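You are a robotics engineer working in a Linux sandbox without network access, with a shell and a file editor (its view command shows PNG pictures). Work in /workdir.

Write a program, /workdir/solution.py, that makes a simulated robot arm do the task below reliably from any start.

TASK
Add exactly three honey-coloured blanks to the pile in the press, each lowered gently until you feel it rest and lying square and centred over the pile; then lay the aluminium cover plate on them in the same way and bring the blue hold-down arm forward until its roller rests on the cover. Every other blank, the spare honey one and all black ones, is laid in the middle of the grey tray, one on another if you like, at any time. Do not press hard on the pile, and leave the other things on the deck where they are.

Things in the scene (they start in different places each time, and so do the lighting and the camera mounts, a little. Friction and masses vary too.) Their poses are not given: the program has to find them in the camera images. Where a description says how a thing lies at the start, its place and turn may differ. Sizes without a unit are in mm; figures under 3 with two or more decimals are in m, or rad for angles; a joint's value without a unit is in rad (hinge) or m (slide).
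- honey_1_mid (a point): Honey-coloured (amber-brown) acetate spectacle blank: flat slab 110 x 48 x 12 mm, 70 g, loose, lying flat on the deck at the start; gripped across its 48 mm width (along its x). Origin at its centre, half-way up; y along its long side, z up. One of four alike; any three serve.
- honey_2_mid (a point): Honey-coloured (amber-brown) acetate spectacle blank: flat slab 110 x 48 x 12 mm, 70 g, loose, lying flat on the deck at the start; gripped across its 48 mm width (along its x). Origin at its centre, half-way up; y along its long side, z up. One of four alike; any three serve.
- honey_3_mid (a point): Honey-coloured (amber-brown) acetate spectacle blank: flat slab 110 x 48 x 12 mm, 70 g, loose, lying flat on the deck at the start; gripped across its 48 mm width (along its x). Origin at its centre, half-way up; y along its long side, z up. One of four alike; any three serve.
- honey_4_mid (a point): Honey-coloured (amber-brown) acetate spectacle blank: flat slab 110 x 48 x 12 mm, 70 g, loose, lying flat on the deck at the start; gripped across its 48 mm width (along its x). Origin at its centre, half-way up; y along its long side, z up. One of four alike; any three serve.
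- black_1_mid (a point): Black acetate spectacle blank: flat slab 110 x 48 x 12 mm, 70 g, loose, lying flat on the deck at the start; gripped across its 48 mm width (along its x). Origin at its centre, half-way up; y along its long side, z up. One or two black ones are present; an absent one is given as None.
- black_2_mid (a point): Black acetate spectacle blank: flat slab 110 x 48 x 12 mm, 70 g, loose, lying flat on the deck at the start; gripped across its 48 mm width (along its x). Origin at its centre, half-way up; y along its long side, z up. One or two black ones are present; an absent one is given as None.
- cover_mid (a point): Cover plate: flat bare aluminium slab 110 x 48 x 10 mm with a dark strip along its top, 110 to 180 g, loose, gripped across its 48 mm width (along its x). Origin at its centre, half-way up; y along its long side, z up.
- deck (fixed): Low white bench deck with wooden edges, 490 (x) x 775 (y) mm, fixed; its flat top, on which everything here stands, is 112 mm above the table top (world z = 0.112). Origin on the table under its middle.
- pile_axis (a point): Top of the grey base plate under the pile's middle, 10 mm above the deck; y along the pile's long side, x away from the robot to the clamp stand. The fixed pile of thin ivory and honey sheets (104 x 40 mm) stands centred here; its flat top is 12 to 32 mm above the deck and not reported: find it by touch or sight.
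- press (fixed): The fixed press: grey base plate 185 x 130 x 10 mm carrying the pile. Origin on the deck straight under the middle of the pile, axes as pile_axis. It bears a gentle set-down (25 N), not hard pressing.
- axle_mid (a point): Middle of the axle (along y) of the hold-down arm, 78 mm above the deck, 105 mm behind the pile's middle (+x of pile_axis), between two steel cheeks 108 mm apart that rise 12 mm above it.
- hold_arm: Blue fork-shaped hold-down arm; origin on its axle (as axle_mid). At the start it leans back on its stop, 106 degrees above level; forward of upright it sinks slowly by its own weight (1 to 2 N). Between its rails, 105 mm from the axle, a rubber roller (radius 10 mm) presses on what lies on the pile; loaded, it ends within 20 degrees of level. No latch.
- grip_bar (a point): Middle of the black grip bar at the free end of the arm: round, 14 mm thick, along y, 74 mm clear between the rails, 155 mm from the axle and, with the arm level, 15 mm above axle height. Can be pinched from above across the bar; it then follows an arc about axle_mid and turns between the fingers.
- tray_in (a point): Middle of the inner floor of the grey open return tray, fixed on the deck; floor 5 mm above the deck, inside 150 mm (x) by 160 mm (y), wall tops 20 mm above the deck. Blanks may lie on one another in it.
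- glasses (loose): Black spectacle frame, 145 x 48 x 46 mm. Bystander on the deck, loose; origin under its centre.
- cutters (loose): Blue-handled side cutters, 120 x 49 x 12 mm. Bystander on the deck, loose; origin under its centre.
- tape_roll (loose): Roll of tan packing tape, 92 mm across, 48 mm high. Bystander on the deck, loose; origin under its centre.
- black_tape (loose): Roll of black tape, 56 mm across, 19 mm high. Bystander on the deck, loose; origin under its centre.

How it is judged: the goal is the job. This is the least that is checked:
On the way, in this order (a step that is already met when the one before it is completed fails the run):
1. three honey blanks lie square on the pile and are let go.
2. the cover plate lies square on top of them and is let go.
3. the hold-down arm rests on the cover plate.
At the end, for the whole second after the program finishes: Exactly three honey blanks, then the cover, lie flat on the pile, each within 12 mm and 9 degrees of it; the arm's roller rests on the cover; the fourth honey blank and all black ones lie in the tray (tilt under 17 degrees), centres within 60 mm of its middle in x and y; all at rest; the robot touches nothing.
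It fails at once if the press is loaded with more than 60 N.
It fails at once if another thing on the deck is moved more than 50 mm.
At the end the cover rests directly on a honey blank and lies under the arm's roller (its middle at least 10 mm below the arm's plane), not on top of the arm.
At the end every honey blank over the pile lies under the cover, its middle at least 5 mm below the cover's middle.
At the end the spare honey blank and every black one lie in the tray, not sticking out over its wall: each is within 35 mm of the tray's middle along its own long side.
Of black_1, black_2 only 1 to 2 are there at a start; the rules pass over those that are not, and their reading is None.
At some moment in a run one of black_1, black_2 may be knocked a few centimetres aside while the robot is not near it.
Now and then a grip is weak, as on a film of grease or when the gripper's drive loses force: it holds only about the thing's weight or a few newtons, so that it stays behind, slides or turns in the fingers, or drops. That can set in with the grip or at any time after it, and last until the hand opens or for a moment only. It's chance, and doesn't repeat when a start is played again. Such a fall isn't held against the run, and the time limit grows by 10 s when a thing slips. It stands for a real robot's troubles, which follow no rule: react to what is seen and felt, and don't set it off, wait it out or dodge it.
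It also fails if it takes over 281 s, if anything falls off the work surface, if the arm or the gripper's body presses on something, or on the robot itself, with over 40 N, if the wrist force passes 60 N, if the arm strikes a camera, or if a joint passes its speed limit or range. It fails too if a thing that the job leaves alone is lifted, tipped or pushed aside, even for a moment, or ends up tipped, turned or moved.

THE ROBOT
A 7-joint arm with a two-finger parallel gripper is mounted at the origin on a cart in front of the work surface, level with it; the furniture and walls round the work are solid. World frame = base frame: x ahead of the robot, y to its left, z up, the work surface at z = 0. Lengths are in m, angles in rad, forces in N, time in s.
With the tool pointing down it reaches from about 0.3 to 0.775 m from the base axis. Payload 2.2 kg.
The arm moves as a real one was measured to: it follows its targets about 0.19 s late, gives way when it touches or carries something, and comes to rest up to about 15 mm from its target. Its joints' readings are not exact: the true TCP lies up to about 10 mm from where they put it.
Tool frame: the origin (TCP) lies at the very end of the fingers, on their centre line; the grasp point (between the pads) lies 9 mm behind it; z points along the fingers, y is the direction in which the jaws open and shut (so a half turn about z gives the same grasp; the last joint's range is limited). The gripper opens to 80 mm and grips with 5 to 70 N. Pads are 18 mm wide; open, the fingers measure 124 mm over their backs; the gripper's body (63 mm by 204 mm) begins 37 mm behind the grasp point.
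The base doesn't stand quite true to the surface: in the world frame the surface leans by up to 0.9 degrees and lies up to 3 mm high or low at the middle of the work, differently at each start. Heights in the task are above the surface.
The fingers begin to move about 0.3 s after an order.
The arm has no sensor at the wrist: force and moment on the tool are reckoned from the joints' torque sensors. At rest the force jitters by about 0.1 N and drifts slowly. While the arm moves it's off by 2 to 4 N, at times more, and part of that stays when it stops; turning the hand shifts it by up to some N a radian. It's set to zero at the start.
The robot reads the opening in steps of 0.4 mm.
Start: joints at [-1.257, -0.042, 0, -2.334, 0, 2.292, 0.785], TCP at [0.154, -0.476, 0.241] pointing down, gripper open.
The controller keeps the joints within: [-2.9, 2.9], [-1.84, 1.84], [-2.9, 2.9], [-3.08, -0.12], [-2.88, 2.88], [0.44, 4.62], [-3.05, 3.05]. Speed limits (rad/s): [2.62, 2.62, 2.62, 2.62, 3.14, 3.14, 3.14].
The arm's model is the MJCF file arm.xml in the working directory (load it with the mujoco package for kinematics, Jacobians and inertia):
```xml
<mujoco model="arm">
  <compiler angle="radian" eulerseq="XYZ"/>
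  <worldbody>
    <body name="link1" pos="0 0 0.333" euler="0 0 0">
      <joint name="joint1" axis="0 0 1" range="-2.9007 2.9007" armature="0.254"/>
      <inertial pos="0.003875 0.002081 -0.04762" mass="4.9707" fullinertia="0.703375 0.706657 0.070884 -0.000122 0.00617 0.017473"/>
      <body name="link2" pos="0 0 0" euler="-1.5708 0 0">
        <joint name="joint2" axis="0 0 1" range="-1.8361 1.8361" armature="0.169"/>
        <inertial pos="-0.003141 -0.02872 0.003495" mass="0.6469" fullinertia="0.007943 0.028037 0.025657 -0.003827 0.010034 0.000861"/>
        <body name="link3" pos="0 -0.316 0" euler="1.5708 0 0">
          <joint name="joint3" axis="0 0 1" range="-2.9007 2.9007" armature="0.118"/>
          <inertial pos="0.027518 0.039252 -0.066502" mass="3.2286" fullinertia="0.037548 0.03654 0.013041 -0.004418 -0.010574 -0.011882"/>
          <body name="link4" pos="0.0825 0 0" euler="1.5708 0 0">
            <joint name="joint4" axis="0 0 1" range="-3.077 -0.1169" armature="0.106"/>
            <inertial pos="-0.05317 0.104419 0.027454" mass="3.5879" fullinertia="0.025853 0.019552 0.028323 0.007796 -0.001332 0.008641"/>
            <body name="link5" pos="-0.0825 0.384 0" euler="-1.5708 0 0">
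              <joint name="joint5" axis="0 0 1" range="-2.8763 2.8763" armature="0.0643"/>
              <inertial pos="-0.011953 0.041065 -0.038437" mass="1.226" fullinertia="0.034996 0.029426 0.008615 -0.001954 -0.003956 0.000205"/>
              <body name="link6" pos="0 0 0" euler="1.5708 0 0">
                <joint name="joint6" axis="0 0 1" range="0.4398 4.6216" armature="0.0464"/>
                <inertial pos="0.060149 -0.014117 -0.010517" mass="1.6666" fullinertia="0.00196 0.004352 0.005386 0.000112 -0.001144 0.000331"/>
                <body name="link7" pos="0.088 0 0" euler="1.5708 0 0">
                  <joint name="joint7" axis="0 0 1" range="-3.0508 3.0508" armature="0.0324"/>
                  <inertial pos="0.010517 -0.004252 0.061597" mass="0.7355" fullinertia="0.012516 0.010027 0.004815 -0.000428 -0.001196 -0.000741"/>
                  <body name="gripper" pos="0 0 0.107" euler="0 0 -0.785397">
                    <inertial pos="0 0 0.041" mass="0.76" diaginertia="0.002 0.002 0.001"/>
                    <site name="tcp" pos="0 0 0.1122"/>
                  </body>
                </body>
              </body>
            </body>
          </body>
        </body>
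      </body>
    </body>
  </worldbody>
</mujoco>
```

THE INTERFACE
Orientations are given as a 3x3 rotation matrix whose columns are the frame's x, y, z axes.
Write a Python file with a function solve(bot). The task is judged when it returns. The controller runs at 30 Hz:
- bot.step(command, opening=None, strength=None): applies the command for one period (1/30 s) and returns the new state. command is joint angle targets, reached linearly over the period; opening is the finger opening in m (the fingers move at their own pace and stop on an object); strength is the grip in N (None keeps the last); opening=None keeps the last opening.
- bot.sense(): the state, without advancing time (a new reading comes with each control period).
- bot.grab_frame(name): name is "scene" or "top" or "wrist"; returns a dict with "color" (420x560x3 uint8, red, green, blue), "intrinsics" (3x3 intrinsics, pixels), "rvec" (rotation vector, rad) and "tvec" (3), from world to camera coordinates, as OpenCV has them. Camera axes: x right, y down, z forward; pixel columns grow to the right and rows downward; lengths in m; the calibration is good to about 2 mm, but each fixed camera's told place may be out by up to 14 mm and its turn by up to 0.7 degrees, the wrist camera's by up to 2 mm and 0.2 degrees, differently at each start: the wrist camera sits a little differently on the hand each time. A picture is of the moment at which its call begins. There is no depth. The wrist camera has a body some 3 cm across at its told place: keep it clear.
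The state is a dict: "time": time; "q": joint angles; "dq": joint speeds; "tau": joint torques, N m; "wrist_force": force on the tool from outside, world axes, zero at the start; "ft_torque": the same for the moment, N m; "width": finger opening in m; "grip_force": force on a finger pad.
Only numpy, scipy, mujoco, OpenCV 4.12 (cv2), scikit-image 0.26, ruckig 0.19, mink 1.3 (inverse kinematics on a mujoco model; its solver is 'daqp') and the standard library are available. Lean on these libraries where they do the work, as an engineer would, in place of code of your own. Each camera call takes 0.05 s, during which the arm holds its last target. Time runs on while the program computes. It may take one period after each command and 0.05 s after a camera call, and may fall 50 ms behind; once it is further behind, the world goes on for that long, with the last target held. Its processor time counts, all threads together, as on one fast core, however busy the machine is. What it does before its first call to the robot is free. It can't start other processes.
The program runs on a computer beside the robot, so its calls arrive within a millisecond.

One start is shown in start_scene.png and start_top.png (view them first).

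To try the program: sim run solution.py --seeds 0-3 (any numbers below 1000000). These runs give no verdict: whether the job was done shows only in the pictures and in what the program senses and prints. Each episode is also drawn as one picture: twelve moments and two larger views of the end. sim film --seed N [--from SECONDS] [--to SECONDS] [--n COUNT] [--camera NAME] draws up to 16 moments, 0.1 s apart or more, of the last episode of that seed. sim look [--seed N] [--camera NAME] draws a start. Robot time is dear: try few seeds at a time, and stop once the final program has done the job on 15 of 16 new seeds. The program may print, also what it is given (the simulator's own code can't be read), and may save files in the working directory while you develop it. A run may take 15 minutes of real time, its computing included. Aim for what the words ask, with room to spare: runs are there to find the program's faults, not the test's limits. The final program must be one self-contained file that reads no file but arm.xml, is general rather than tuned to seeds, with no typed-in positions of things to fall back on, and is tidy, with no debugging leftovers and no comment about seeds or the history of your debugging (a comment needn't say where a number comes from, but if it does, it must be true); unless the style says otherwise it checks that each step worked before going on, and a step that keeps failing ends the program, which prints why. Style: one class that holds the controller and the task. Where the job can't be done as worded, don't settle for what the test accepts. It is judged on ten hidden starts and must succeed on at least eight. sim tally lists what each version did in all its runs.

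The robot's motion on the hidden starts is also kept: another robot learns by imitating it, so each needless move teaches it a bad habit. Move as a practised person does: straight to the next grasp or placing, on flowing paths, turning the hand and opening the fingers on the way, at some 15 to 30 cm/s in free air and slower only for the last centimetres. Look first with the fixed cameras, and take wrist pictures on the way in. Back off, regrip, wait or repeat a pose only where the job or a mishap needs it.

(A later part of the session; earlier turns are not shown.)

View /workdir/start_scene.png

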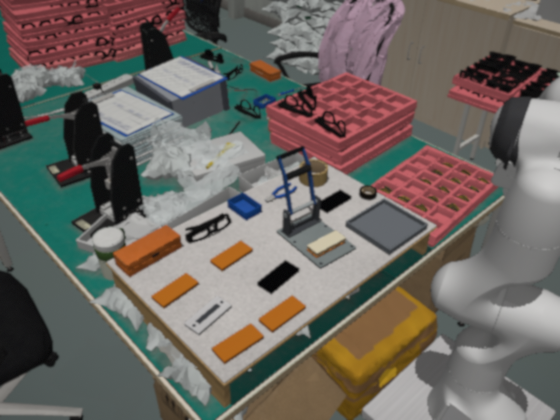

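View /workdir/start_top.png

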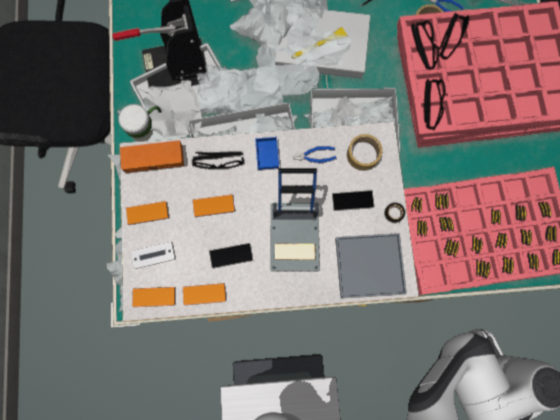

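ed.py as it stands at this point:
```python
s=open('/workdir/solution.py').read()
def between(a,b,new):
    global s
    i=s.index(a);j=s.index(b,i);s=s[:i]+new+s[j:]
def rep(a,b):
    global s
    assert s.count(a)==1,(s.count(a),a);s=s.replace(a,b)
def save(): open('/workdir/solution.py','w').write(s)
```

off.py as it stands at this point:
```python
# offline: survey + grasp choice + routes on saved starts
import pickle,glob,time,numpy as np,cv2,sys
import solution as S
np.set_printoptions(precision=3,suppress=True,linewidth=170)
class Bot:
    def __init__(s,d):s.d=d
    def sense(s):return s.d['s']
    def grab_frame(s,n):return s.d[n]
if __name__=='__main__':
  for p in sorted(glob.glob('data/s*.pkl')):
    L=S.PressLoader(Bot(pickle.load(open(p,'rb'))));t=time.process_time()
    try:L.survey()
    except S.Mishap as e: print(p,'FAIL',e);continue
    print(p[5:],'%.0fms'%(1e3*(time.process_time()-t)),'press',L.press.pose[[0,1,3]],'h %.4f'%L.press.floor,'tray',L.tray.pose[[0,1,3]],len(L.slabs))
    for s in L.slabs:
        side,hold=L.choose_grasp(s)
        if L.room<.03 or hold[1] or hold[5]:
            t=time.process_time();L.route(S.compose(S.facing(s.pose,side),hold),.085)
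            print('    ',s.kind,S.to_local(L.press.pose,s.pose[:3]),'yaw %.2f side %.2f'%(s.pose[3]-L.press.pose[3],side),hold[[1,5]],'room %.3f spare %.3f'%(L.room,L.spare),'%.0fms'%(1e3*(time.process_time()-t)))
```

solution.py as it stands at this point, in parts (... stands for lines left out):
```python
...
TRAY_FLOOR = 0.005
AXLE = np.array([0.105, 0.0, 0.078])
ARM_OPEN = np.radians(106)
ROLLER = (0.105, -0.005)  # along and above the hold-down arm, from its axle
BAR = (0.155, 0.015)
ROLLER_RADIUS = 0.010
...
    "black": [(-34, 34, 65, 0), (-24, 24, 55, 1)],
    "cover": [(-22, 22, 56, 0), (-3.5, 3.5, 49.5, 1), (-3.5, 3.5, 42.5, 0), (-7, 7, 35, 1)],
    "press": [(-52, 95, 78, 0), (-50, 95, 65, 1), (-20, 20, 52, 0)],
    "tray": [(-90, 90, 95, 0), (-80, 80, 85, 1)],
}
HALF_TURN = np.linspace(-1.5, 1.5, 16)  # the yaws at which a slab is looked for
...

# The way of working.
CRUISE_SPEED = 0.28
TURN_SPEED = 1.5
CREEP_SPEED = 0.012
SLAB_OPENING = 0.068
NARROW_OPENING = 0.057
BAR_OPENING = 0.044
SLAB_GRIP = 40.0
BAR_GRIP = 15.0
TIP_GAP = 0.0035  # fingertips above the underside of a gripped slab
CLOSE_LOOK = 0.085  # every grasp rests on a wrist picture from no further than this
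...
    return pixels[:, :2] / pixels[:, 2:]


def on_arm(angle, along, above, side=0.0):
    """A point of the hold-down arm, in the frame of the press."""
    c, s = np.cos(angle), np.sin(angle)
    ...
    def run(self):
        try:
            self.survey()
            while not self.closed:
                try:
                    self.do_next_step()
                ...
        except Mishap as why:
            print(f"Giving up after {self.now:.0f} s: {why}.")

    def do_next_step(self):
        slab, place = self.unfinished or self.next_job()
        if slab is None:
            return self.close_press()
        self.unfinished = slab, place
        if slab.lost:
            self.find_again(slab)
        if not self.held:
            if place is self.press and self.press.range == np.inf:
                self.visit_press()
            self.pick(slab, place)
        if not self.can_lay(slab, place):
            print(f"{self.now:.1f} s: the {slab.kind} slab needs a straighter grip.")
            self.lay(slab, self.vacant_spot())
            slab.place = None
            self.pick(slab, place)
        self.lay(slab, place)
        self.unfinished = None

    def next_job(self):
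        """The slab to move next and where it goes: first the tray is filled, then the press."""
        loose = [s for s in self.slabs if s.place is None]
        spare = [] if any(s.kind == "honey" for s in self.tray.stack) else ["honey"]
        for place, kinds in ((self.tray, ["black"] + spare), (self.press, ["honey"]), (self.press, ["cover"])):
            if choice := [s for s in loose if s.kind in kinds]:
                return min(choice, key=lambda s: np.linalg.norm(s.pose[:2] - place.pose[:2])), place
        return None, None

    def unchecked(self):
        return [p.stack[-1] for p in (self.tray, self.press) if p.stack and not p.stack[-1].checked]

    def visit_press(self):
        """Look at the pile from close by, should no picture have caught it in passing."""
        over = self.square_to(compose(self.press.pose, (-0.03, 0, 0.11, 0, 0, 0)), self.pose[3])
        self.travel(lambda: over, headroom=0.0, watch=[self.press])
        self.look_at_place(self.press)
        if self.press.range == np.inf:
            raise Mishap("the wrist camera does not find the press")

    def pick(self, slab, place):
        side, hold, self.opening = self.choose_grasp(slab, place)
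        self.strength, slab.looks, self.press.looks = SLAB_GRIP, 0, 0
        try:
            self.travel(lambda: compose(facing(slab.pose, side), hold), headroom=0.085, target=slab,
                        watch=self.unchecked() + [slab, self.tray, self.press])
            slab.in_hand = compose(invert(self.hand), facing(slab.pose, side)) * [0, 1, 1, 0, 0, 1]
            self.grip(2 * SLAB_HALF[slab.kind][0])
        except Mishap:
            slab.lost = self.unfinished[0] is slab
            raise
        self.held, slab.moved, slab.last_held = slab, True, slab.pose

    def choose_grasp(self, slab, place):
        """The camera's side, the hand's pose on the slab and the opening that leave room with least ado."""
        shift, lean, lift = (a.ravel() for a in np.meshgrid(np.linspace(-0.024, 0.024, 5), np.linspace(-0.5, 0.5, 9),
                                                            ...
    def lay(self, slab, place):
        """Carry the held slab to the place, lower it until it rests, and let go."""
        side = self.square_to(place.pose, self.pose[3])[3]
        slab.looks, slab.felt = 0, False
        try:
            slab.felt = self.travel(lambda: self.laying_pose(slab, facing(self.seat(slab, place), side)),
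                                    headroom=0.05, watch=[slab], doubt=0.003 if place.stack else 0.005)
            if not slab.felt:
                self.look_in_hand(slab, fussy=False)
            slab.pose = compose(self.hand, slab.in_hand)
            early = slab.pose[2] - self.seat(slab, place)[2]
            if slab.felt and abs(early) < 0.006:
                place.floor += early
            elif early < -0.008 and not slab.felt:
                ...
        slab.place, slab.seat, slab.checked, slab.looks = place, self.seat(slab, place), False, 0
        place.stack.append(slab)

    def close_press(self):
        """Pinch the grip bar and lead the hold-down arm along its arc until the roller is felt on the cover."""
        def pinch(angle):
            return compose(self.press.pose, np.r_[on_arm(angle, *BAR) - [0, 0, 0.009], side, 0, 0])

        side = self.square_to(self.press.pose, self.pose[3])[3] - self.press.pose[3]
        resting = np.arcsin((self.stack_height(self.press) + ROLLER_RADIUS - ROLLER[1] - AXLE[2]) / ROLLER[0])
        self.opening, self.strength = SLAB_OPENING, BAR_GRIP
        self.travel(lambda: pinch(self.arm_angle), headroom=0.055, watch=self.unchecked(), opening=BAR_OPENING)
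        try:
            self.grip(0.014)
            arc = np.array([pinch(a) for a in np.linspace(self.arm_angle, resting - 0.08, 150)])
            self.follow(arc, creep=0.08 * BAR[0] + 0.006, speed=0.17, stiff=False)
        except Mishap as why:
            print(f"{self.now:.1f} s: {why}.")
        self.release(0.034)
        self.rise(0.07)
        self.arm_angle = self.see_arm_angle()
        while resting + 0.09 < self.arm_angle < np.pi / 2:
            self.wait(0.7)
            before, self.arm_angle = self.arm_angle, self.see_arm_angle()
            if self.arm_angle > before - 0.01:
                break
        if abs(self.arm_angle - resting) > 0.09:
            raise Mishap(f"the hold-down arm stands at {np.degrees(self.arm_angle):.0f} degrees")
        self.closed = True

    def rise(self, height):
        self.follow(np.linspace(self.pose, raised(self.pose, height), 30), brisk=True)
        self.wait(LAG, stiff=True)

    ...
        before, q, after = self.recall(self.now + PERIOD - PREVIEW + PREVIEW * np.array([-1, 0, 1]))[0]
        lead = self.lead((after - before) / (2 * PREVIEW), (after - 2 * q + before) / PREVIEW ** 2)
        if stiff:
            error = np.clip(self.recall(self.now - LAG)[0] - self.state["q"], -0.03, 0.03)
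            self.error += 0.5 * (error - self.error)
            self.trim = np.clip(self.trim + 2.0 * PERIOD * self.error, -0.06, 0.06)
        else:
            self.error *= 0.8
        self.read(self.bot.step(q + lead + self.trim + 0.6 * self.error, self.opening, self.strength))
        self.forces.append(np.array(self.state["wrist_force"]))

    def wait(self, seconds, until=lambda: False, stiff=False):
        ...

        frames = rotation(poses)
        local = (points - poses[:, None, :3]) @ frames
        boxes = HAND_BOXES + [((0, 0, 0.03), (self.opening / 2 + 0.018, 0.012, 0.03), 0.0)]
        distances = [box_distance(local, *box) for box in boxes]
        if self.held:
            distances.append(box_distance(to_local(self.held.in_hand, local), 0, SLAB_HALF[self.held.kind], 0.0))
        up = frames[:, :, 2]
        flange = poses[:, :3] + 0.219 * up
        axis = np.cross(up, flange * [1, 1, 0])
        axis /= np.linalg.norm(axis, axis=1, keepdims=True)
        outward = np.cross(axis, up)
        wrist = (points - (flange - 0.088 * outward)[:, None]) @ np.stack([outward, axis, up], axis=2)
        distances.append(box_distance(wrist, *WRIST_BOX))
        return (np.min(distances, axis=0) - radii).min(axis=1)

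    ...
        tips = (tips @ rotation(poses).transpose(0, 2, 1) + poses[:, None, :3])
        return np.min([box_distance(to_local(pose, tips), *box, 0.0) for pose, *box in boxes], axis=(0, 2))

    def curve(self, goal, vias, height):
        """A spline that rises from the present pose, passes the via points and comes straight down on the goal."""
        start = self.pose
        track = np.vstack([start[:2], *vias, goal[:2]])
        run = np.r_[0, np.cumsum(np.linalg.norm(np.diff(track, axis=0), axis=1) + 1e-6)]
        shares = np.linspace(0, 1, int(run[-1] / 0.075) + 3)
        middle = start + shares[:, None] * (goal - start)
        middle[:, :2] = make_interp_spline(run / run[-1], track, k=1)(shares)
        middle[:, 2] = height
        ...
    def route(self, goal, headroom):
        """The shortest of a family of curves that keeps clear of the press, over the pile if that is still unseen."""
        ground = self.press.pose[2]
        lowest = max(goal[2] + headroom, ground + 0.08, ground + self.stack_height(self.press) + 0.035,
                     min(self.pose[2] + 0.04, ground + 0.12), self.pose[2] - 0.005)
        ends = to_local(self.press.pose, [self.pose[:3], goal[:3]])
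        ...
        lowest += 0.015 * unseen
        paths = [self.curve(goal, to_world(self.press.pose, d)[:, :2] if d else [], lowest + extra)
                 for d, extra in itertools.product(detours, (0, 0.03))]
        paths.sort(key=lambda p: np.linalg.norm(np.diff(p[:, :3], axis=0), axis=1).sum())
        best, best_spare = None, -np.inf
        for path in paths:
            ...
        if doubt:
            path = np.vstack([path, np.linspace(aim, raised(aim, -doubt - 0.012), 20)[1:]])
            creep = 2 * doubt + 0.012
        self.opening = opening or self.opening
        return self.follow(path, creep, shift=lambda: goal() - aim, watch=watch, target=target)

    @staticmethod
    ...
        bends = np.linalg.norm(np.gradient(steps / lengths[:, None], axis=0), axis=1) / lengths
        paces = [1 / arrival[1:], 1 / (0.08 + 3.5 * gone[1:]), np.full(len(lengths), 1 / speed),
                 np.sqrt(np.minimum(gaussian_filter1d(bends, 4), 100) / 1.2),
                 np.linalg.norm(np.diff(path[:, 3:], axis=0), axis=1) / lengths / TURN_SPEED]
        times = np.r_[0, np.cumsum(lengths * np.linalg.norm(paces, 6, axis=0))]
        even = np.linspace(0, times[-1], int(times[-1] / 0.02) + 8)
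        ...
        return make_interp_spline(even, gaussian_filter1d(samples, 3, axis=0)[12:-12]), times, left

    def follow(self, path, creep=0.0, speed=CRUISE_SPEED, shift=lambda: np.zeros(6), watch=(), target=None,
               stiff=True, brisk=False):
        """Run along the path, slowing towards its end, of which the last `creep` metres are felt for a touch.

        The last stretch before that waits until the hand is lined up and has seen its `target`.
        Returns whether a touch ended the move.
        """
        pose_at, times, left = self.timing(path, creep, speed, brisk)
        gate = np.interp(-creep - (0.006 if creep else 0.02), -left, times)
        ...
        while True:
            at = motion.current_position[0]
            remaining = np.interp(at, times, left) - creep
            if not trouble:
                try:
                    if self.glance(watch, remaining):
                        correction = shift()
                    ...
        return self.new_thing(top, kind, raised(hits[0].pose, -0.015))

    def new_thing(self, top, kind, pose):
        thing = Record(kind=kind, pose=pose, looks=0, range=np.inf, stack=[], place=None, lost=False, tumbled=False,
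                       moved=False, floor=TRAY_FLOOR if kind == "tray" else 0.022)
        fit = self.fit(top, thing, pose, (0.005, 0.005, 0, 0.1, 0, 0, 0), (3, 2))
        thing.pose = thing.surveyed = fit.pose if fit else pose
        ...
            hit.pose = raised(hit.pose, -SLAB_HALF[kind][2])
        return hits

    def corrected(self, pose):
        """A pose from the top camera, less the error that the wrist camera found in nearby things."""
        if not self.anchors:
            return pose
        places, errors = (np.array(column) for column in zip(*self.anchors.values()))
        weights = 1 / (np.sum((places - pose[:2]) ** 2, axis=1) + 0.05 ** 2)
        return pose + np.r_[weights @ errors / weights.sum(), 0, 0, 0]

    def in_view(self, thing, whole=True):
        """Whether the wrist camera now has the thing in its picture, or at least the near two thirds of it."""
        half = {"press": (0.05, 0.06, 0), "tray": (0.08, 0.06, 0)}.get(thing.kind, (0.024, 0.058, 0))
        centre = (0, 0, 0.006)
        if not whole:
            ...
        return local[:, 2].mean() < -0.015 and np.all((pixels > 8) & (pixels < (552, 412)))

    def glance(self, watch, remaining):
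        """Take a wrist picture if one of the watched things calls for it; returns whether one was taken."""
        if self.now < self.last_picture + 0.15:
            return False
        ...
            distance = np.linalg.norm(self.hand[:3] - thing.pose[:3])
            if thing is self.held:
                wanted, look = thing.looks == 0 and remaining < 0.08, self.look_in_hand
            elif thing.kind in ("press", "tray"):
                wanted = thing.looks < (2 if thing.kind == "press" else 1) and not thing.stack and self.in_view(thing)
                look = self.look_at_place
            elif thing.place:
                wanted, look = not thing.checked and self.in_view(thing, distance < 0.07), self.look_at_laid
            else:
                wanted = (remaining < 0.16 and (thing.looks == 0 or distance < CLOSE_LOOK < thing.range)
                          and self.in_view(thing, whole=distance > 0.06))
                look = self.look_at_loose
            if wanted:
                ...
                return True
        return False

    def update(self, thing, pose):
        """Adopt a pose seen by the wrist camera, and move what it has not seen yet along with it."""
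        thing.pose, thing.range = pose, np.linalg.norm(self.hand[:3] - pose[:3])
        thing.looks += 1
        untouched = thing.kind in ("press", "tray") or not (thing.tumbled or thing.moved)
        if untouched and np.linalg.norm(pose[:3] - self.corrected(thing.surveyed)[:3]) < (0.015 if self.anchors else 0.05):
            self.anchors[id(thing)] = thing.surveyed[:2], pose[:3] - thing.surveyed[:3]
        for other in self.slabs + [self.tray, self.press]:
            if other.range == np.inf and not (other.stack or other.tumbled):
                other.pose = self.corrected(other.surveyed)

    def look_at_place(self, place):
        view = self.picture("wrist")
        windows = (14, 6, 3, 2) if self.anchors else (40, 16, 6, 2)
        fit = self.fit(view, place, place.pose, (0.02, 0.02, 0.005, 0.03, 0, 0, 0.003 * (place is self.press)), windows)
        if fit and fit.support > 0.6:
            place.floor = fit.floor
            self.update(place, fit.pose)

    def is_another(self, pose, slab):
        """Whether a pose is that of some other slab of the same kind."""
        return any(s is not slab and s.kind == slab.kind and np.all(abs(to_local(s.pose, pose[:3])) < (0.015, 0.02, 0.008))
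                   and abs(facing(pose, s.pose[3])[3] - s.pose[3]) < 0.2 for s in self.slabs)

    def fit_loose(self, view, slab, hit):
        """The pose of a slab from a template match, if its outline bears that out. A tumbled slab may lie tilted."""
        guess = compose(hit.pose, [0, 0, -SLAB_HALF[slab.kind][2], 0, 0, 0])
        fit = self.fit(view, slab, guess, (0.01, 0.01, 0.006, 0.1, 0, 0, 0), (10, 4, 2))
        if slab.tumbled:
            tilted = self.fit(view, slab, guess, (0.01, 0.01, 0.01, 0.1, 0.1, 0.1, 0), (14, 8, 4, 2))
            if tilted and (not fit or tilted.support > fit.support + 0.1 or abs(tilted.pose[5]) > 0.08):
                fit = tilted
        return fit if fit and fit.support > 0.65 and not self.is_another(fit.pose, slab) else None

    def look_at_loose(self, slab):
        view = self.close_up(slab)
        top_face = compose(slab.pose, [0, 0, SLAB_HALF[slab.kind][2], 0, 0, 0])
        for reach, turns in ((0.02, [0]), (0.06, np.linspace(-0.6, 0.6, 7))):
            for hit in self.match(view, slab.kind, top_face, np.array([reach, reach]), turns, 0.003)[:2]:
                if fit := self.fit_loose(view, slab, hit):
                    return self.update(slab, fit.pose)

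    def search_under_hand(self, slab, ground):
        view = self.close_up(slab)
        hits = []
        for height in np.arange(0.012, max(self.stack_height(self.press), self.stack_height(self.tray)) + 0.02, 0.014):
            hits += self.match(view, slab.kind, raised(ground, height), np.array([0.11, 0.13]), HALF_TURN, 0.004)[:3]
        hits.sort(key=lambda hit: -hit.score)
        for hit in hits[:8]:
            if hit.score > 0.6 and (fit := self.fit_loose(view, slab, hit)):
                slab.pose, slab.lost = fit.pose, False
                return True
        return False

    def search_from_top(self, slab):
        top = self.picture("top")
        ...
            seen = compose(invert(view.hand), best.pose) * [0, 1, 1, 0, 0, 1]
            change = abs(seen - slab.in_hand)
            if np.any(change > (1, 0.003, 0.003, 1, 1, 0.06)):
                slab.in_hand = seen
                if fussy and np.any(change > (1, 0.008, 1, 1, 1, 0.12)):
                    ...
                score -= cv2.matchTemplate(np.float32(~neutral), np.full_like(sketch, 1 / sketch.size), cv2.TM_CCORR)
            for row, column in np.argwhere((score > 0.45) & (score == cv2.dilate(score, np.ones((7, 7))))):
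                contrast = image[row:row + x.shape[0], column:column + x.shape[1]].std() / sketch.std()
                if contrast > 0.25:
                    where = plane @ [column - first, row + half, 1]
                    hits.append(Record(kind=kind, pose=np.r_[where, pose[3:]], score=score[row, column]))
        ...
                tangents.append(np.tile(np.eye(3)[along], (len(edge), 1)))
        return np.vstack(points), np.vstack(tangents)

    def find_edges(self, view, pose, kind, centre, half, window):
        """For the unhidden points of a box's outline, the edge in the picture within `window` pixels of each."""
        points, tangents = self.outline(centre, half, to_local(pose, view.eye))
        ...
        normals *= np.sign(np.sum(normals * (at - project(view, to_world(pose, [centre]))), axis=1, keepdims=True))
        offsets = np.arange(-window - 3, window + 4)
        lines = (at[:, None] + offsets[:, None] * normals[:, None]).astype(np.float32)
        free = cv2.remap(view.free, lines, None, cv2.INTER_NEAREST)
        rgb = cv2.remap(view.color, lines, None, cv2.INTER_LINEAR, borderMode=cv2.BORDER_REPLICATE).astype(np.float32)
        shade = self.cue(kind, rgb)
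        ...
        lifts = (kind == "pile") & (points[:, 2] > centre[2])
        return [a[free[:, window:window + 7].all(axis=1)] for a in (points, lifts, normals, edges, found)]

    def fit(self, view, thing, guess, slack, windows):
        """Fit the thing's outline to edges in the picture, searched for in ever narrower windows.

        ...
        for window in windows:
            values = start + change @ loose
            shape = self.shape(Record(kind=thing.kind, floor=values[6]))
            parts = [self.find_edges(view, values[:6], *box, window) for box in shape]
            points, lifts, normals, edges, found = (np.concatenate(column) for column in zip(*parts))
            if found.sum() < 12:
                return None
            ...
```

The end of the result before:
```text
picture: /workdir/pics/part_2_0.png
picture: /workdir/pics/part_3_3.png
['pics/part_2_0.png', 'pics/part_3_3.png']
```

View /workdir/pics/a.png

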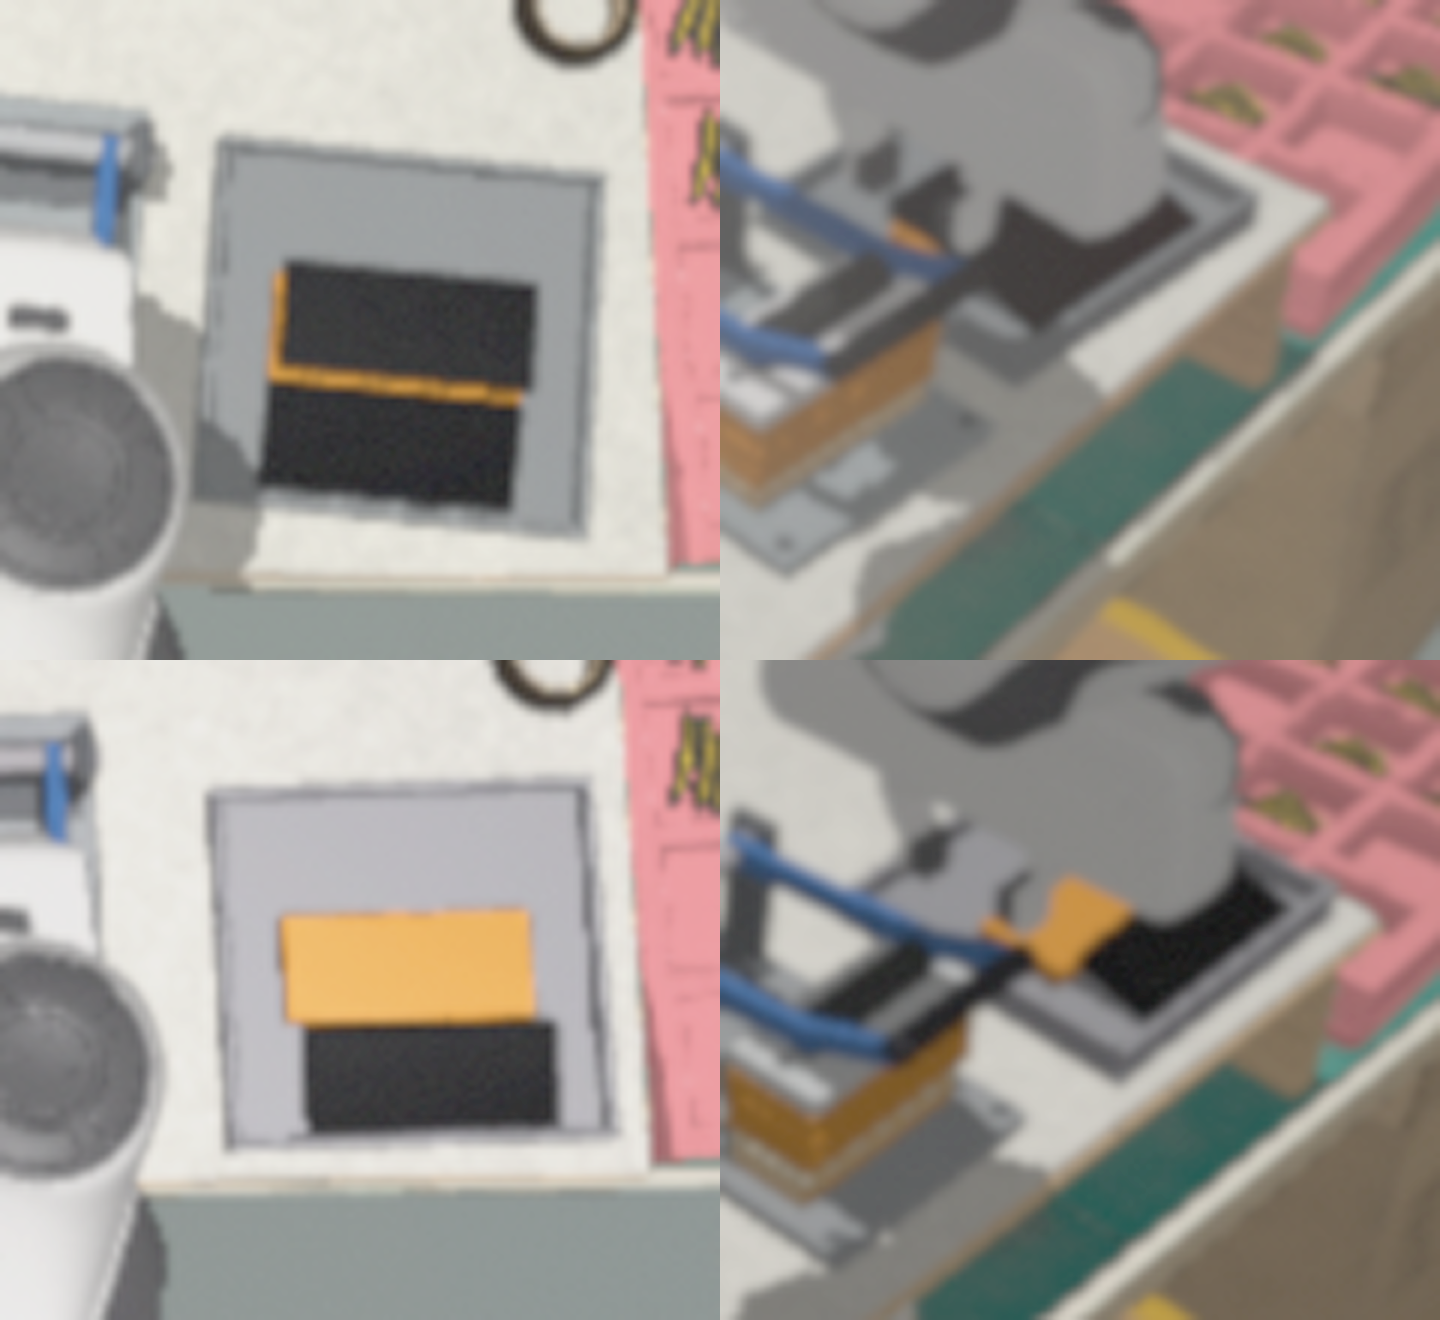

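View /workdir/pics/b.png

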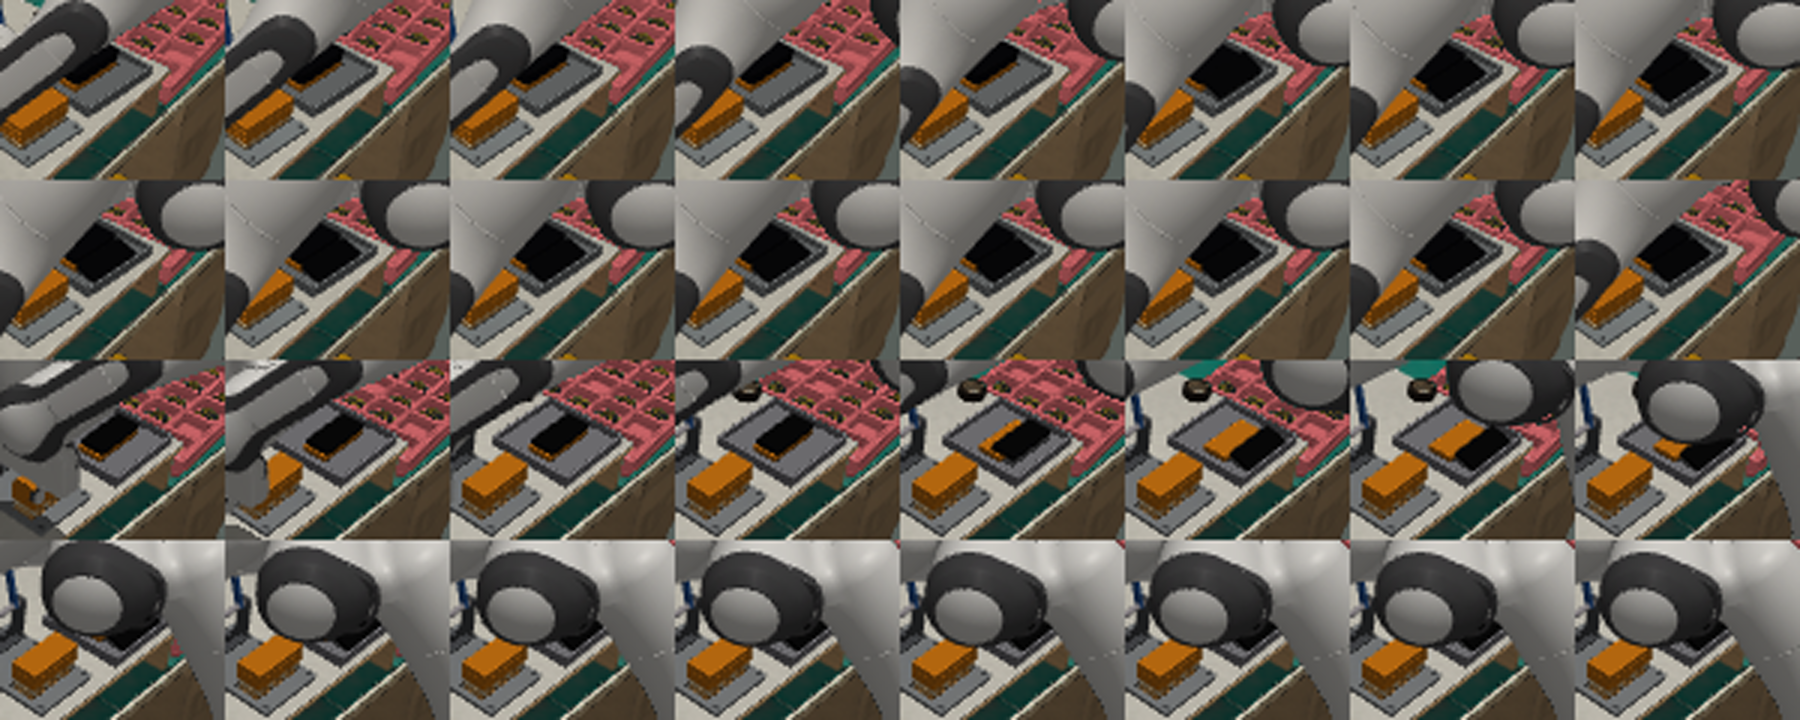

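```bash
cd /workdir; python - <<'E'
from ed import *
# --- task order
rep("while not self.closed:","while self.unfinished or self.next_job() or self.unchecked():")
between("    def do_next_step(","    def unchecked(",'''    def do_next_step(self):
        job = self.unfinished or self.next_job()
        if job is None:
            return self.stand_clear()
        slab, place = job
        if slab is None:
            return self.close_press()
        self.unfinished = job
        if self.held and self.held is not slab:
            self.put_aside()
        if slab.lost:
            self.find_again(slab)
        if not self.held:
            if place is self.press and not self.press.fits and self.anchors:
                self.visit_press()
            self.pick(slab, place)
        if place is self.press and not self.press.fits or not self.can_lay(slab, place):
            self.put_aside()
            raise Mishap(f"the {slab.kind} slab could not be laid squarely as it was held")
        self.lay(slab, place)
        self.unfinished = None

    def next_job(self):
        """The slab to move next and where it goes (no slab: close the press), or None when all is done.

        The tray comes last: the lowered arm is then out of the wrist's way, and a black blank is not left
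        for long on a stack that it can be knocked off.
        """
        loose = [s for s in self.slabs if s.place is None]
        stacked = len(self.press.stack)
        if stacked == 4 and not self.closed:
            return None, self.press
        for kind in ("honey",) if stacked < 3 else ("cover", "honey", "black"):
            if choice := [s for s in loose if s.kind == kind]:
                slab = max(choice, key=lambda s: np.linalg.norm(s.pose[:2] - self.tray.pose[:2]) - self.hemmed_in(s))
                return slab, self.press if stacked < 4 else self.tray
        return None

    def hemmed_in(self, slab):
        return self.finger_room(slab.pose[None], NARROW_OPENING, slab)[0] < 0

    def stand_clear(self):
        """Lift the hand off the last slab and check how that lies."""
        self.rise(0.06)
        while self.unchecked():
            self.look_at_laid(self.unchecked()[0])

    def put_aside(self):
        slab = self.held
        self.lay(slab, self.vacant_spot())
        slab.place, slab.tumbled = None, True

''')
between("    def pick(self, slab, place):","            slab.in_hand =",'''    def pick(self, slab, place):
        side, hold, opening = self.choose_grasp(slab, place)
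        self.strength, slab.looks = SLAB_GRIP, 0
        try:
            self.travel(lambda: compose(facing(slab.pose, side), hold), headroom=0.085, target=slab, opening=opening,
                        watch=self.unchecked() + [slab, self.press])
''')
rep("        if self.press.range == np.inf:\n            raise","        if not self.press.fits:\n            raise")
rep("headroom=0.05, watch=[slab], doubt=0.003 if place.stack else 0.005)","headroom=0.05, watch=[slab, place], doubt=0.003 if place.stack else 0.006)")
rep("slab.looks, slab.felt = 0, False","slab.looks, place.looks, slab.felt = 0, 0, False")
rep("if slab.felt and abs(early) < 0.006:","if slab.felt and abs(early) < 0.008:")
between("    def close_press(self):","    def rise(",'''    def close_press(self):
        """Pinch the grip bar and lead the hold-down arm along its arc until the roller is felt on the cover."""
        def pinch(angle):
            return compose(self.press.pose, np.r_[on_arm(angle, *BAR) - [0, 0, 0.008], side, 0, 0])

        side = self.square_to(self.press.pose, self.pose[3])[3] - self.press.pose[3]
        resting = np.arcsin((self.stack_height(self.press) + ROLLER_RADIUS - ROLLER[1] - AXLE[2]) / ROLLER[0])
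        start = self.arm_angle - 0.025 * (self.arm_angle > np.pi / 2)  # closing draws the arm off its stop, not into it
        self.strength = BAR_GRIP
        self.travel(lambda: pinch(start), headroom=0.055, watch=self.unchecked(), opening=BAR_OPENING)
        try:
            self.grip(0.013)
            arc = np.array([pinch(angle) for angle in np.linspace(start, resting - 0.09, 150)])
            self.closed = self.follow(arc, creep=0.09 * BAR[0] + 0.005, speed=0.18, stiff=False)
            self.closed &= self.state["width"] > 0.008
        except Mishap as why:
            print(f"{self.now:.1f} s: {why}.")
        self.release(0.034, meanwhile=self.look_for_knocks)
        if not self.closed:
            self.rise(0.07)
            self.arm_angle, before = self.see_arm_angle(), np.inf
            while resting + 0.09 < self.arm_angle < min(np.pi / 2, before - 0.01):  # still sinking
                self.wait(0.7)
                self.arm_angle, before = self.see_arm_angle(), self.arm_angle
            if abs(self.arm_angle - resting) > 0.09:
                raise Mishap(f"the hold-down arm stands at {np.degrees(self.arm_angle):.0f} degrees")
        self.closed, self.arm_angle, self.setbacks = True, resting, 0

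''')
rep("BAR_OPENING = 0.044","BAR_OPENING = 0.048");rep("BAR_GRIP = 15.0","BAR_GRIP = 20.0")
rep("ROLLER = (0.105, -0.005)","ROLLER = (0.105, -0.003)")
rep("TURN_SPEED = 1.5","TURN_SPEED = 1.5\nELBOW_SPEED = 0.8")
rep("""        if stiff:
            error = np.clip(self.recall(self.now - LAG)[0] - self.state["q"], -0.03, 0.03)
            self.error += 0.5 * (error - self.error)
            self.trim = np.clip(self.trim + 2.0 * PERIOD * self.error, -0.06, 0.06)
        else:
            self.error *= 0.8
""","""        self.error += 0.5 * (np.clip(self.recall(self.now - LAG)[0] - self.state["q"], -0.03, 0.03) - self.error)
        if stiff:
            self.trim = np.clip(self.trim + 2.0 * PERIOD * self.error, -0.06, 0.06)
""")
# --- paths
rep("(self.opening / 2 + 0.018, 0.012, 0.03)","(0.042 if self.held else 0.052, 0.012, 0.03)")
between("        up = frames[:, :, 2]","        distances.append(box_distance(wrist",'''        centres, axes = wrist_frames(poses)
        wrist = (points - centres[:, None]) @ axes
''')
rep("def on_arm(",'''def wrist_frames(poses):
    """For hand poses, the centre of joint 6 and its axes (outward, along the joint, up the hand)."""
    up = rotation(poses)[:, :, 2]
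    flange = poses[:, :3] + 0.219 * up
    axis = np.cross(up, flange * [1, 1, 0])
    axis /= np.linalg.norm(axis, axis=1, keepdims=True)
    outward = np.cross(axis, up)
    return flange - 0.088 * outward, np.stack([outward, axis, up], axis=2)


def elbow_angles(poses):
    upper, fore = np.hypot(0.316, 0.0825), np.hypot(0.384, 0.0825)
    reach = np.linalg.norm(wrist_frames(poses)[0] - [0, 0, 0.333], axis=1)
    return np.arccos(np.clip((upper ** 2 + fore ** 2 - reach ** 2) / (2 * upper * fore), -1, 1))


def on_arm(''')
rep("axis=1) / lengths / TURN_SPEED]","axis=1) / lengths / TURN_SPEED,\n                 abs(np.diff(elbow_angles(path))) / lengths / ELBOW_SPEED]")
rep("def curve(self, goal, vias, height):","def curve(self, goal, vias, height, turned_by):")
rep('''comes straight down on the goal."""''','''comes straight down on the goal.

        The hand has done its turning at the share `turned_by` of the way.
        """''')
rep("middle = start + shares[:, None] * (goal - start)","middle = start + np.minimum(shares / turned_by, 1)[:, None] * (goal - start)")
between("        lowest = max(goal[2]","        paths.sort(",'''        lowest = max(goal[2] + headroom, ground + 0.08, ground + self.stack_height(self.press) + 0.03,
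                     min(self.pose[2] + 0.055, ground + 0.135), self.pose[2] - 0.005)
        ends = to_local(self.press.pose, [self.pose[:3], goal[:3]])
        unseen = not self.press.fits and not self.held and ends[0, 1] * ends[1, 1] < 0
        detours = [] if unseen else [[]]
        for front, wide in itertools.product((0.045, 0.065) if unseen else (0.02, 0.04, 0.065), (0.10, 0.16, 0.23)):
            leave, arrive = ([(-front, np.sign(v) * wide if abs(v) > 0.05 else v, 0)] if u > -front else []
                             for u, v, _ in ends)
            detours.append(leave + [(-front, 0, 0)] * int(unseen) + arrive)
        paths = [self.curve(goal, to_world(self.press.pose, d)[:, :2] if d else [], lowest + extra, 0.65 if unseen else 1)
                 for d, extra in itertools.product(detours[:1] if self.closed else detours,
                                                   np.arange(0, 0.08, 0.015) if self.closed else (0, 0.03))]
''')
rep("""        self.opening = opening or self.opening
        return self.follow(path, creep, shift=lambda: goal() - aim, watch=watch, target=target)""","""        return self.follow(path, creep, shift=lambda: goal() - aim, watch=watch, target=target, opening=opening)""")
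rep("               stiff=True, brisk=False):","               opening=None, stiff=True, brisk=False):")
rep("""has seen its `target`.
""","""has seen its `target`.
        The fingers go to `opening` once they are clear of the start.
""")
rep("""            if not trouble:
""","""            if opening and left[0] - creep - remaining > 0.025:
                self.opening = opening
            if not trouble:
""")
# --- looking
rep("place=None, lost=False, tumbled=False,\n                       moved=False,","place=None, lost=False,\n                       tumbled=False, moved=False,")
rep("range=np.inf, stack=[], place","range=np.inf, fits=[], stack=[], place")
between("    def corrected(","    def in_view(",'''    def corrected(self, pose):
        """A pose from the top camera, less its error: planes fitted to what the wrist camera has measured."""
        if not self.anchors:
            return pose
        places, errors, noises = (np.array(column) for column in zip(*self.anchors.values()))
        terms = np.c_[np.full(len(places), 0.03), 0.012 * (places - pose[:2])] / noises[:, None]
        planes = np.linalg.solve(terms.T @ terms + np.eye(3), terms.T @ (errors / noises[:, None]))
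        return pose + np.r_[0.03 * planes[0], 0, 0, 0]

''')
rep('''half = {"press": (0.05, 0.06, 0), "tray": (0.08, 0.06, 0)}.get(thing.kind, (0.024, 0.058, 0))''','''half = (0.05, 0.078, 0) if thing is self.press else (0.024, 0.058, 0)''')
between("            elif thing.kind in (\"press\", \"tray\"):","            else:\n                wanted = (remaining",'''            elif thing is self.tray:
                wanted, look = thing.looks == 0 and distance < 0.3, self.look_in_tray
            elif thing.kind in ("press", "deck"):
                wanted = not (self.held or thing.stack) and thing.looks < 3 and self.in_view(thing)
                look = self.look_at_press
            elif thing.place:
                leaving = np.linalg.norm(self.hand[:2] - thing.pose[:2]) > 0.015
                wanted, look = not thing.checked and self.in_view(thing, whole=not leaving), self.look_at_laid
''')
rep("self.look_at_place(self.press)","self.look_at_press(self.press)")
rep('"""Take a wrist picture if one of','"""Take a picture if one of')
between("    def update(","    def is_another",'''    def update(self, thing, pose):
        """Adopt a pose seen by the wrist camera, and move what it has not seen yet along with it."""
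        thing.pose, thing.range = pose, np.linalg.norm(self.hand[:3] - pose[:3])
        thing.looks += 1
        surprise = np.linalg.norm(pose[:3] - self.corrected(thing.surveyed)[:3])
        if thing is self.press or not (thing.tumbled or thing.moved) and surprise < (0.015 if self.anchors else 0.05):
            noise = 0.0012 if thing.range < CLOSE_LOOK else 0.003
            self.anchors[id(thing)] = thing.surveyed[:2], pose[:3] - thing.surveyed[:3], noise
        for other in self.slabs + [self.tray, self.press]:
            if other.range == np.inf and not (other.stack or other.tumbled):
                other.pose = self.corrected(other.surveyed)
        sink = self.corrected(self.press.surveyed)[2] - self.press.pose[2]
        self.press.pose, self.press.floor = raised(self.press.pose, sink), self.press.floor - sink

    def look_at_press(self, press):
        """Measure the pile and its base plate; the best-supported of the fits so far are averaged."""
        view = self.picture("wrist")
        guesses = [press.pose]
        if not press.fits:
            hits = self.match(view, "pile", raised(press.pose, press.floor), np.array([0.045, 0.045]), [0], 0.002)
            guesses = [raised(hit.pose, -press.floor) for hit in hits[:1]] + guesses
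        for guess in guesses:
            fit = self.fit(view, press, guess, (0.02, 0.02, 0.005, 0.02, 0, 0, 0.006), (18, 9, 4, 2))
            if fit and fit.support > 0.65:
                press.fits.append(fit)
                good = [f for f in press.fits if f.support > max(g.support for g in press.fits) - 0.1]
                press.floor = np.mean([f.floor for f in good])
                return self.update(press, np.mean([f.pose for f in good], axis=0))

    def look_in_tray(self, tray):
        """See from the top camera whether a black blank has been knocked off the stack in the tray."""
        tray.looks += 1
        if not tray.stack or tray.stack[-1].kind != "black":
            return
        slab, top = tray.stack[-1], self.picture("top")
        error = self.corrected(tray.surveyed) - tray.surveyed
        hits = self.match(top, "black", raised(slab.pose - error, 0.006), np.array([0.075, 0.075]),
                          np.linspace(-0.8, 0.8, 9), 0.004)
        if not hits or hits[0].score < 0.65 or not self.unhidden(top, hits[0].pose):
            return
        seen = raised(hits[0].pose + error, -0.006)
        across, along, _ = to_local(tray.pose, seen[:3])
        if abs(across) < 0.012 and abs(along) < 0.018:
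            return
        slab.pose, slab.tumbled = seen, True
        tray.stack.pop()
        if 0.044 < abs(across) < 0.056 and abs(along) < 0.03:
            print(f"{self.now:.1f} s: a black blank was knocked off its stack; it lies on the tray's floor beside it.")
            tray.pose = compose(tray.pose, (-0.008 * np.sign(across), 0, 0, 0, 0, 0))
        else:
            slab.place, self.unfinished = None, (slab, tray)
            raise Mishap("a black blank was knocked askew in the tray")

''')
rep('''    "tray": [(-90''','''    "pile": [(-30, 30, 58, 0), (-20, 20, 52, 1)],\n    "tray": [(-90''')
rep("""                if contrast > 0.25:""","""                if contrast > (0.1 if kind == "pile" else 0.25):""")
rep("def find_edges(self, view, pose, kind, centre, half, window):","def find_edges(self, view, pose, kind, centre, half, window, usable):")
rep("free = cv2.remap(view.free, lines, None, cv2.INTER_NEAREST)","free = cv2.remap(usable, lines, None, cv2.INTER_NEAREST)")
rep("""            parts = [self.find_edges(view, values[:6], *box, window) for box in shape]
""","""            masks = self.press_masks(view, values[:6], *shape) if thing.kind == "press" else [view.free] * len(shape)
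            parts = [self.find_edges(view, values[:6], *box, window, mask) for box, mask in zip(shape, masks)]
""")
rep("    def fit(self, view",'''    def press_masks(self, view, pose, base, pile):
        """The base plate's edge counts where pile and stand do not hide it, the pile's where the plate is behind it."""
        around_base, off_base = (Record(matrix=view.matrix, free=free) for free in (view.free.copy(), view.free.copy()))
        self.hide(around_base, to_world(pose, corners(pile[1], pile[2])))
        self.hide(around_base, to_world(pose, corners((0.125, 0, 0.04), (0.04, 0.07, 0.04))))
        self.hide(off_base, to_world(pose, corners(base[1], base[2])))
        return around_base.free, view.free - off_base.free

    def fit(self, view''')
save()
E
cat > t4.py <<'E'
# press fit robustness on saved wrist frames
import pickle,glob,sys,numpy as np,solution as S,time
from off import Bot
U=np.array([1e3,1e3,1e3,57.3,57.3,57.3]);rng=np.random.default_rng(0)
np.set_printoptions(precision=1,suppress=True,linewidth=170)
for p in sorted(glob.glob('data/r*.pkl'))[int(sys.argv[1]):]:
    d=pickle.load(open(p,'rb'));F=d['frames'];b=Bot(dict(s=F[0][1],top=F[0][2],scene=F[1][2],wrist=F[2][2]));L=S.PressLoader(b);L.survey();f0=L.press.floor
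    pf=[x for x in d['fits'] if x[2]=='press' and x[1]=='wrist' and x[4]];ref=max(pf,key=lambda x:x[4].support)[4];print(p,'scene floor %.1f'%(f0*1e3),ref.pose*U,'%.1f'%(ref.floor*1e3))
    for i in sorted({x[0] for x in pf}):
        b.d.update(s=F[i][1],wrist=F[i][2]);L.read(F[i][1]);out=[];t=time.process_time()
        for k in range(12):
            L.press.fits=[];L.anchors={};L.press.floor=f0;L.press.pose=ref.pose+np.r_[rng.uniform(-.028,.028,2),rng.uniform(-.008,.008),rng.uniform(-.015,.015),0,0]
            L.look_at_press(L.press)
            if L.press.fits: f=L.press.fits[0];out.append(np.r_[((f.pose-ref.pose)*U)[:4],(f.pose[2]+f.floor-ref.pose[2]-ref.floor)*1e3,f.support*100])
        out=np.array(out).reshape(-1,6);L.press.pose=ref.pose
        print('  %.1f'%F[i][1]['time'],L.in_view(L.press),len(out),len(out) and np.median(out,0),len(out) and np.ptp(out,axis=0),'%.0fms'%((time.process_time()-t)/12*1e3))
E
python t4.py 0
```

```text
data/r24687769.pkl scene floor 18.7 [542.7 -29.3 114.1   5.2   0.    0. ] 21.9
  17.5 False 12 [-0.6  1.5 -1.4  0.  -2.  77.9] [0. 0. 0. 0. 0. 0.] 29ms
  17.7 True 12 [-0.5  1.3  0.2  0.  -0.9 72.1] [ 0.3  0.8  8.4  0.   0.5 11.4] 29ms
  18.0 False 12 [ 0.1 -0.1 -0.1  0.  -0.7 94.3] [0.  0.3 0.2 0.  0.1 2.9] 28ms
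data/r24885807.pkl scene floor 24.5 [416.8 -89.2 101.2   0.9   0.    0. ] 31.5
  8.9 False 12 [-4.8 16.2 -4.4 -0.1  1.  69.6] [0.  0.2 0.1 0.  0.1 1.1] 25ms
  9.2 True 12 [-1.9 -0.6  4.5  0.1 -4.2 77.8] [0. 0. 0. 0. 0. 0.] 28ms
  18.4 False 12 [-0.2  1.3  6.1  0.  -1.9 81.4] [0.  0.1 0.7 0.  0.1 4.3] 29ms
  18.6 True 12 [ 0.   0.1  0.3  0.1 -0.  94.6] [0.  0.1 0.1 0.  0.  1. ] 29ms
data/r24891809.pkl scene floor 19.7 [419.5 -94.3 113.8  -5.5   0.    0. ] 20.3
  9.3 False 12 [-1.1 -0.6 -0.9 -0.1 -1.8 72.8] [ 0.6  0.1  0.1  0.   3.  10.2] 38ms
  9.5 True 12 [-0.3  0.  -0.1 -0.   1.5 94.1] [0. 0. 0. 0. 0. 0.] 33ms
  17.4 False 5 [-0.5  0.7  0.3 -0.   2.5 69.2] [0.1 0.4 0.8 0.  0.7 1.2] 50ms
  17.6 True 11 [-0.  -0.2 -5.6 -0.   5.  72.3] [ 1.3  0.6  6.5  0.   5.3 19.4] 36ms
  26.0 False 12 [-0.4  0.8  0.6  0.   2.8 74.8] [0.  0.  0.  0.  0.  0.2] 37ms
  26.2 True 12 [ 0.7  0.2  0.   0.   2.4 66.8] [ 1.   0.8  6.3  0.1  3.4 17.4] 28ms
data/r24898308.pkl scene floor 12.0 [430.4   7.5 109.5  -2.7   0.    0. ] 14.2
  2.8 False 12 [ 0.3 -0.8  0.1 -0.   0.3 74. ] [0. 0. 0. 0. 0. 0.] 29ms
  3.0 True 12 [ 0.8 -1.5 -0.1 -0.1  1.3 77.2] [0.  0.  0.  0.  0.1 3.5] 37ms
  11.1 False 12 [-0.8  0.8  0.4 -0.   0.2 71.9] [0.  0.  0.  0.  0.  0.2] 37ms
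  11.3 True 12 [-0.1  0.1  0.1  0.   0.4 78.6] [0. 0. 0. 0. 0. 0.] 34ms
  18.4 False 12 [-0.8  0.9  0.4  0.1  0.  73.1] [0. 0. 0. 0. 0. 0.] 29ms
  18.6 True 12 [ 0.   0.   0.  -0.  -0.  99.2] [0. 0. 0. 0. 0. 0.] 20ms
  27.0 False 12 [-0.9  1.   0.6 -0.   0.2 69.8] [0.  0.  0.1 0.  0.1 1.2] 27ms
  27.2 True 12 [-0.2  0.4  0.3  0.   0.4 78.3] [0. 0. 0. 0. 0. 0.] 27ms
data/r24904168.pkl scene floor 12.0 [440.7 -70.6 109.7  -4.8   0.    0. ] 17.3
  9.3 False 2 [-3.2 -3.  -4.3 -0.1 -4.7 70.4] [1.3 2.7 6.8 0.  5.9 8. ] 38ms
  9.5 True 12 [-1.3 -1.3  0.4 -0.  -4.5 78.8] [0.  0.  0.1 0.  0.1 2.5] 31ms
  17.3 False 12 [-1.1  0.1 -0.3  0.  -0.1 72.2] [0.1 0.  0.  0.  0.3 0.9] 27ms
  17.5 True 12 [  0.   0.   0.   0.  -0. 100.] [0.  0.  0.  0.  0.1 0. ] 28ms
  26.2 False 12 [-1.1  0.1 -0.3  0.1  0.1 73.1] [0.5 3.4 5.8 0.1 0.9 4.2] 37ms
  26.4 True 12 [-0.7 -0.3 -0.  -0.1  1.2 79.2] [0.9 0.1 0.1 0.1 3.9 2.5] 28ms
```

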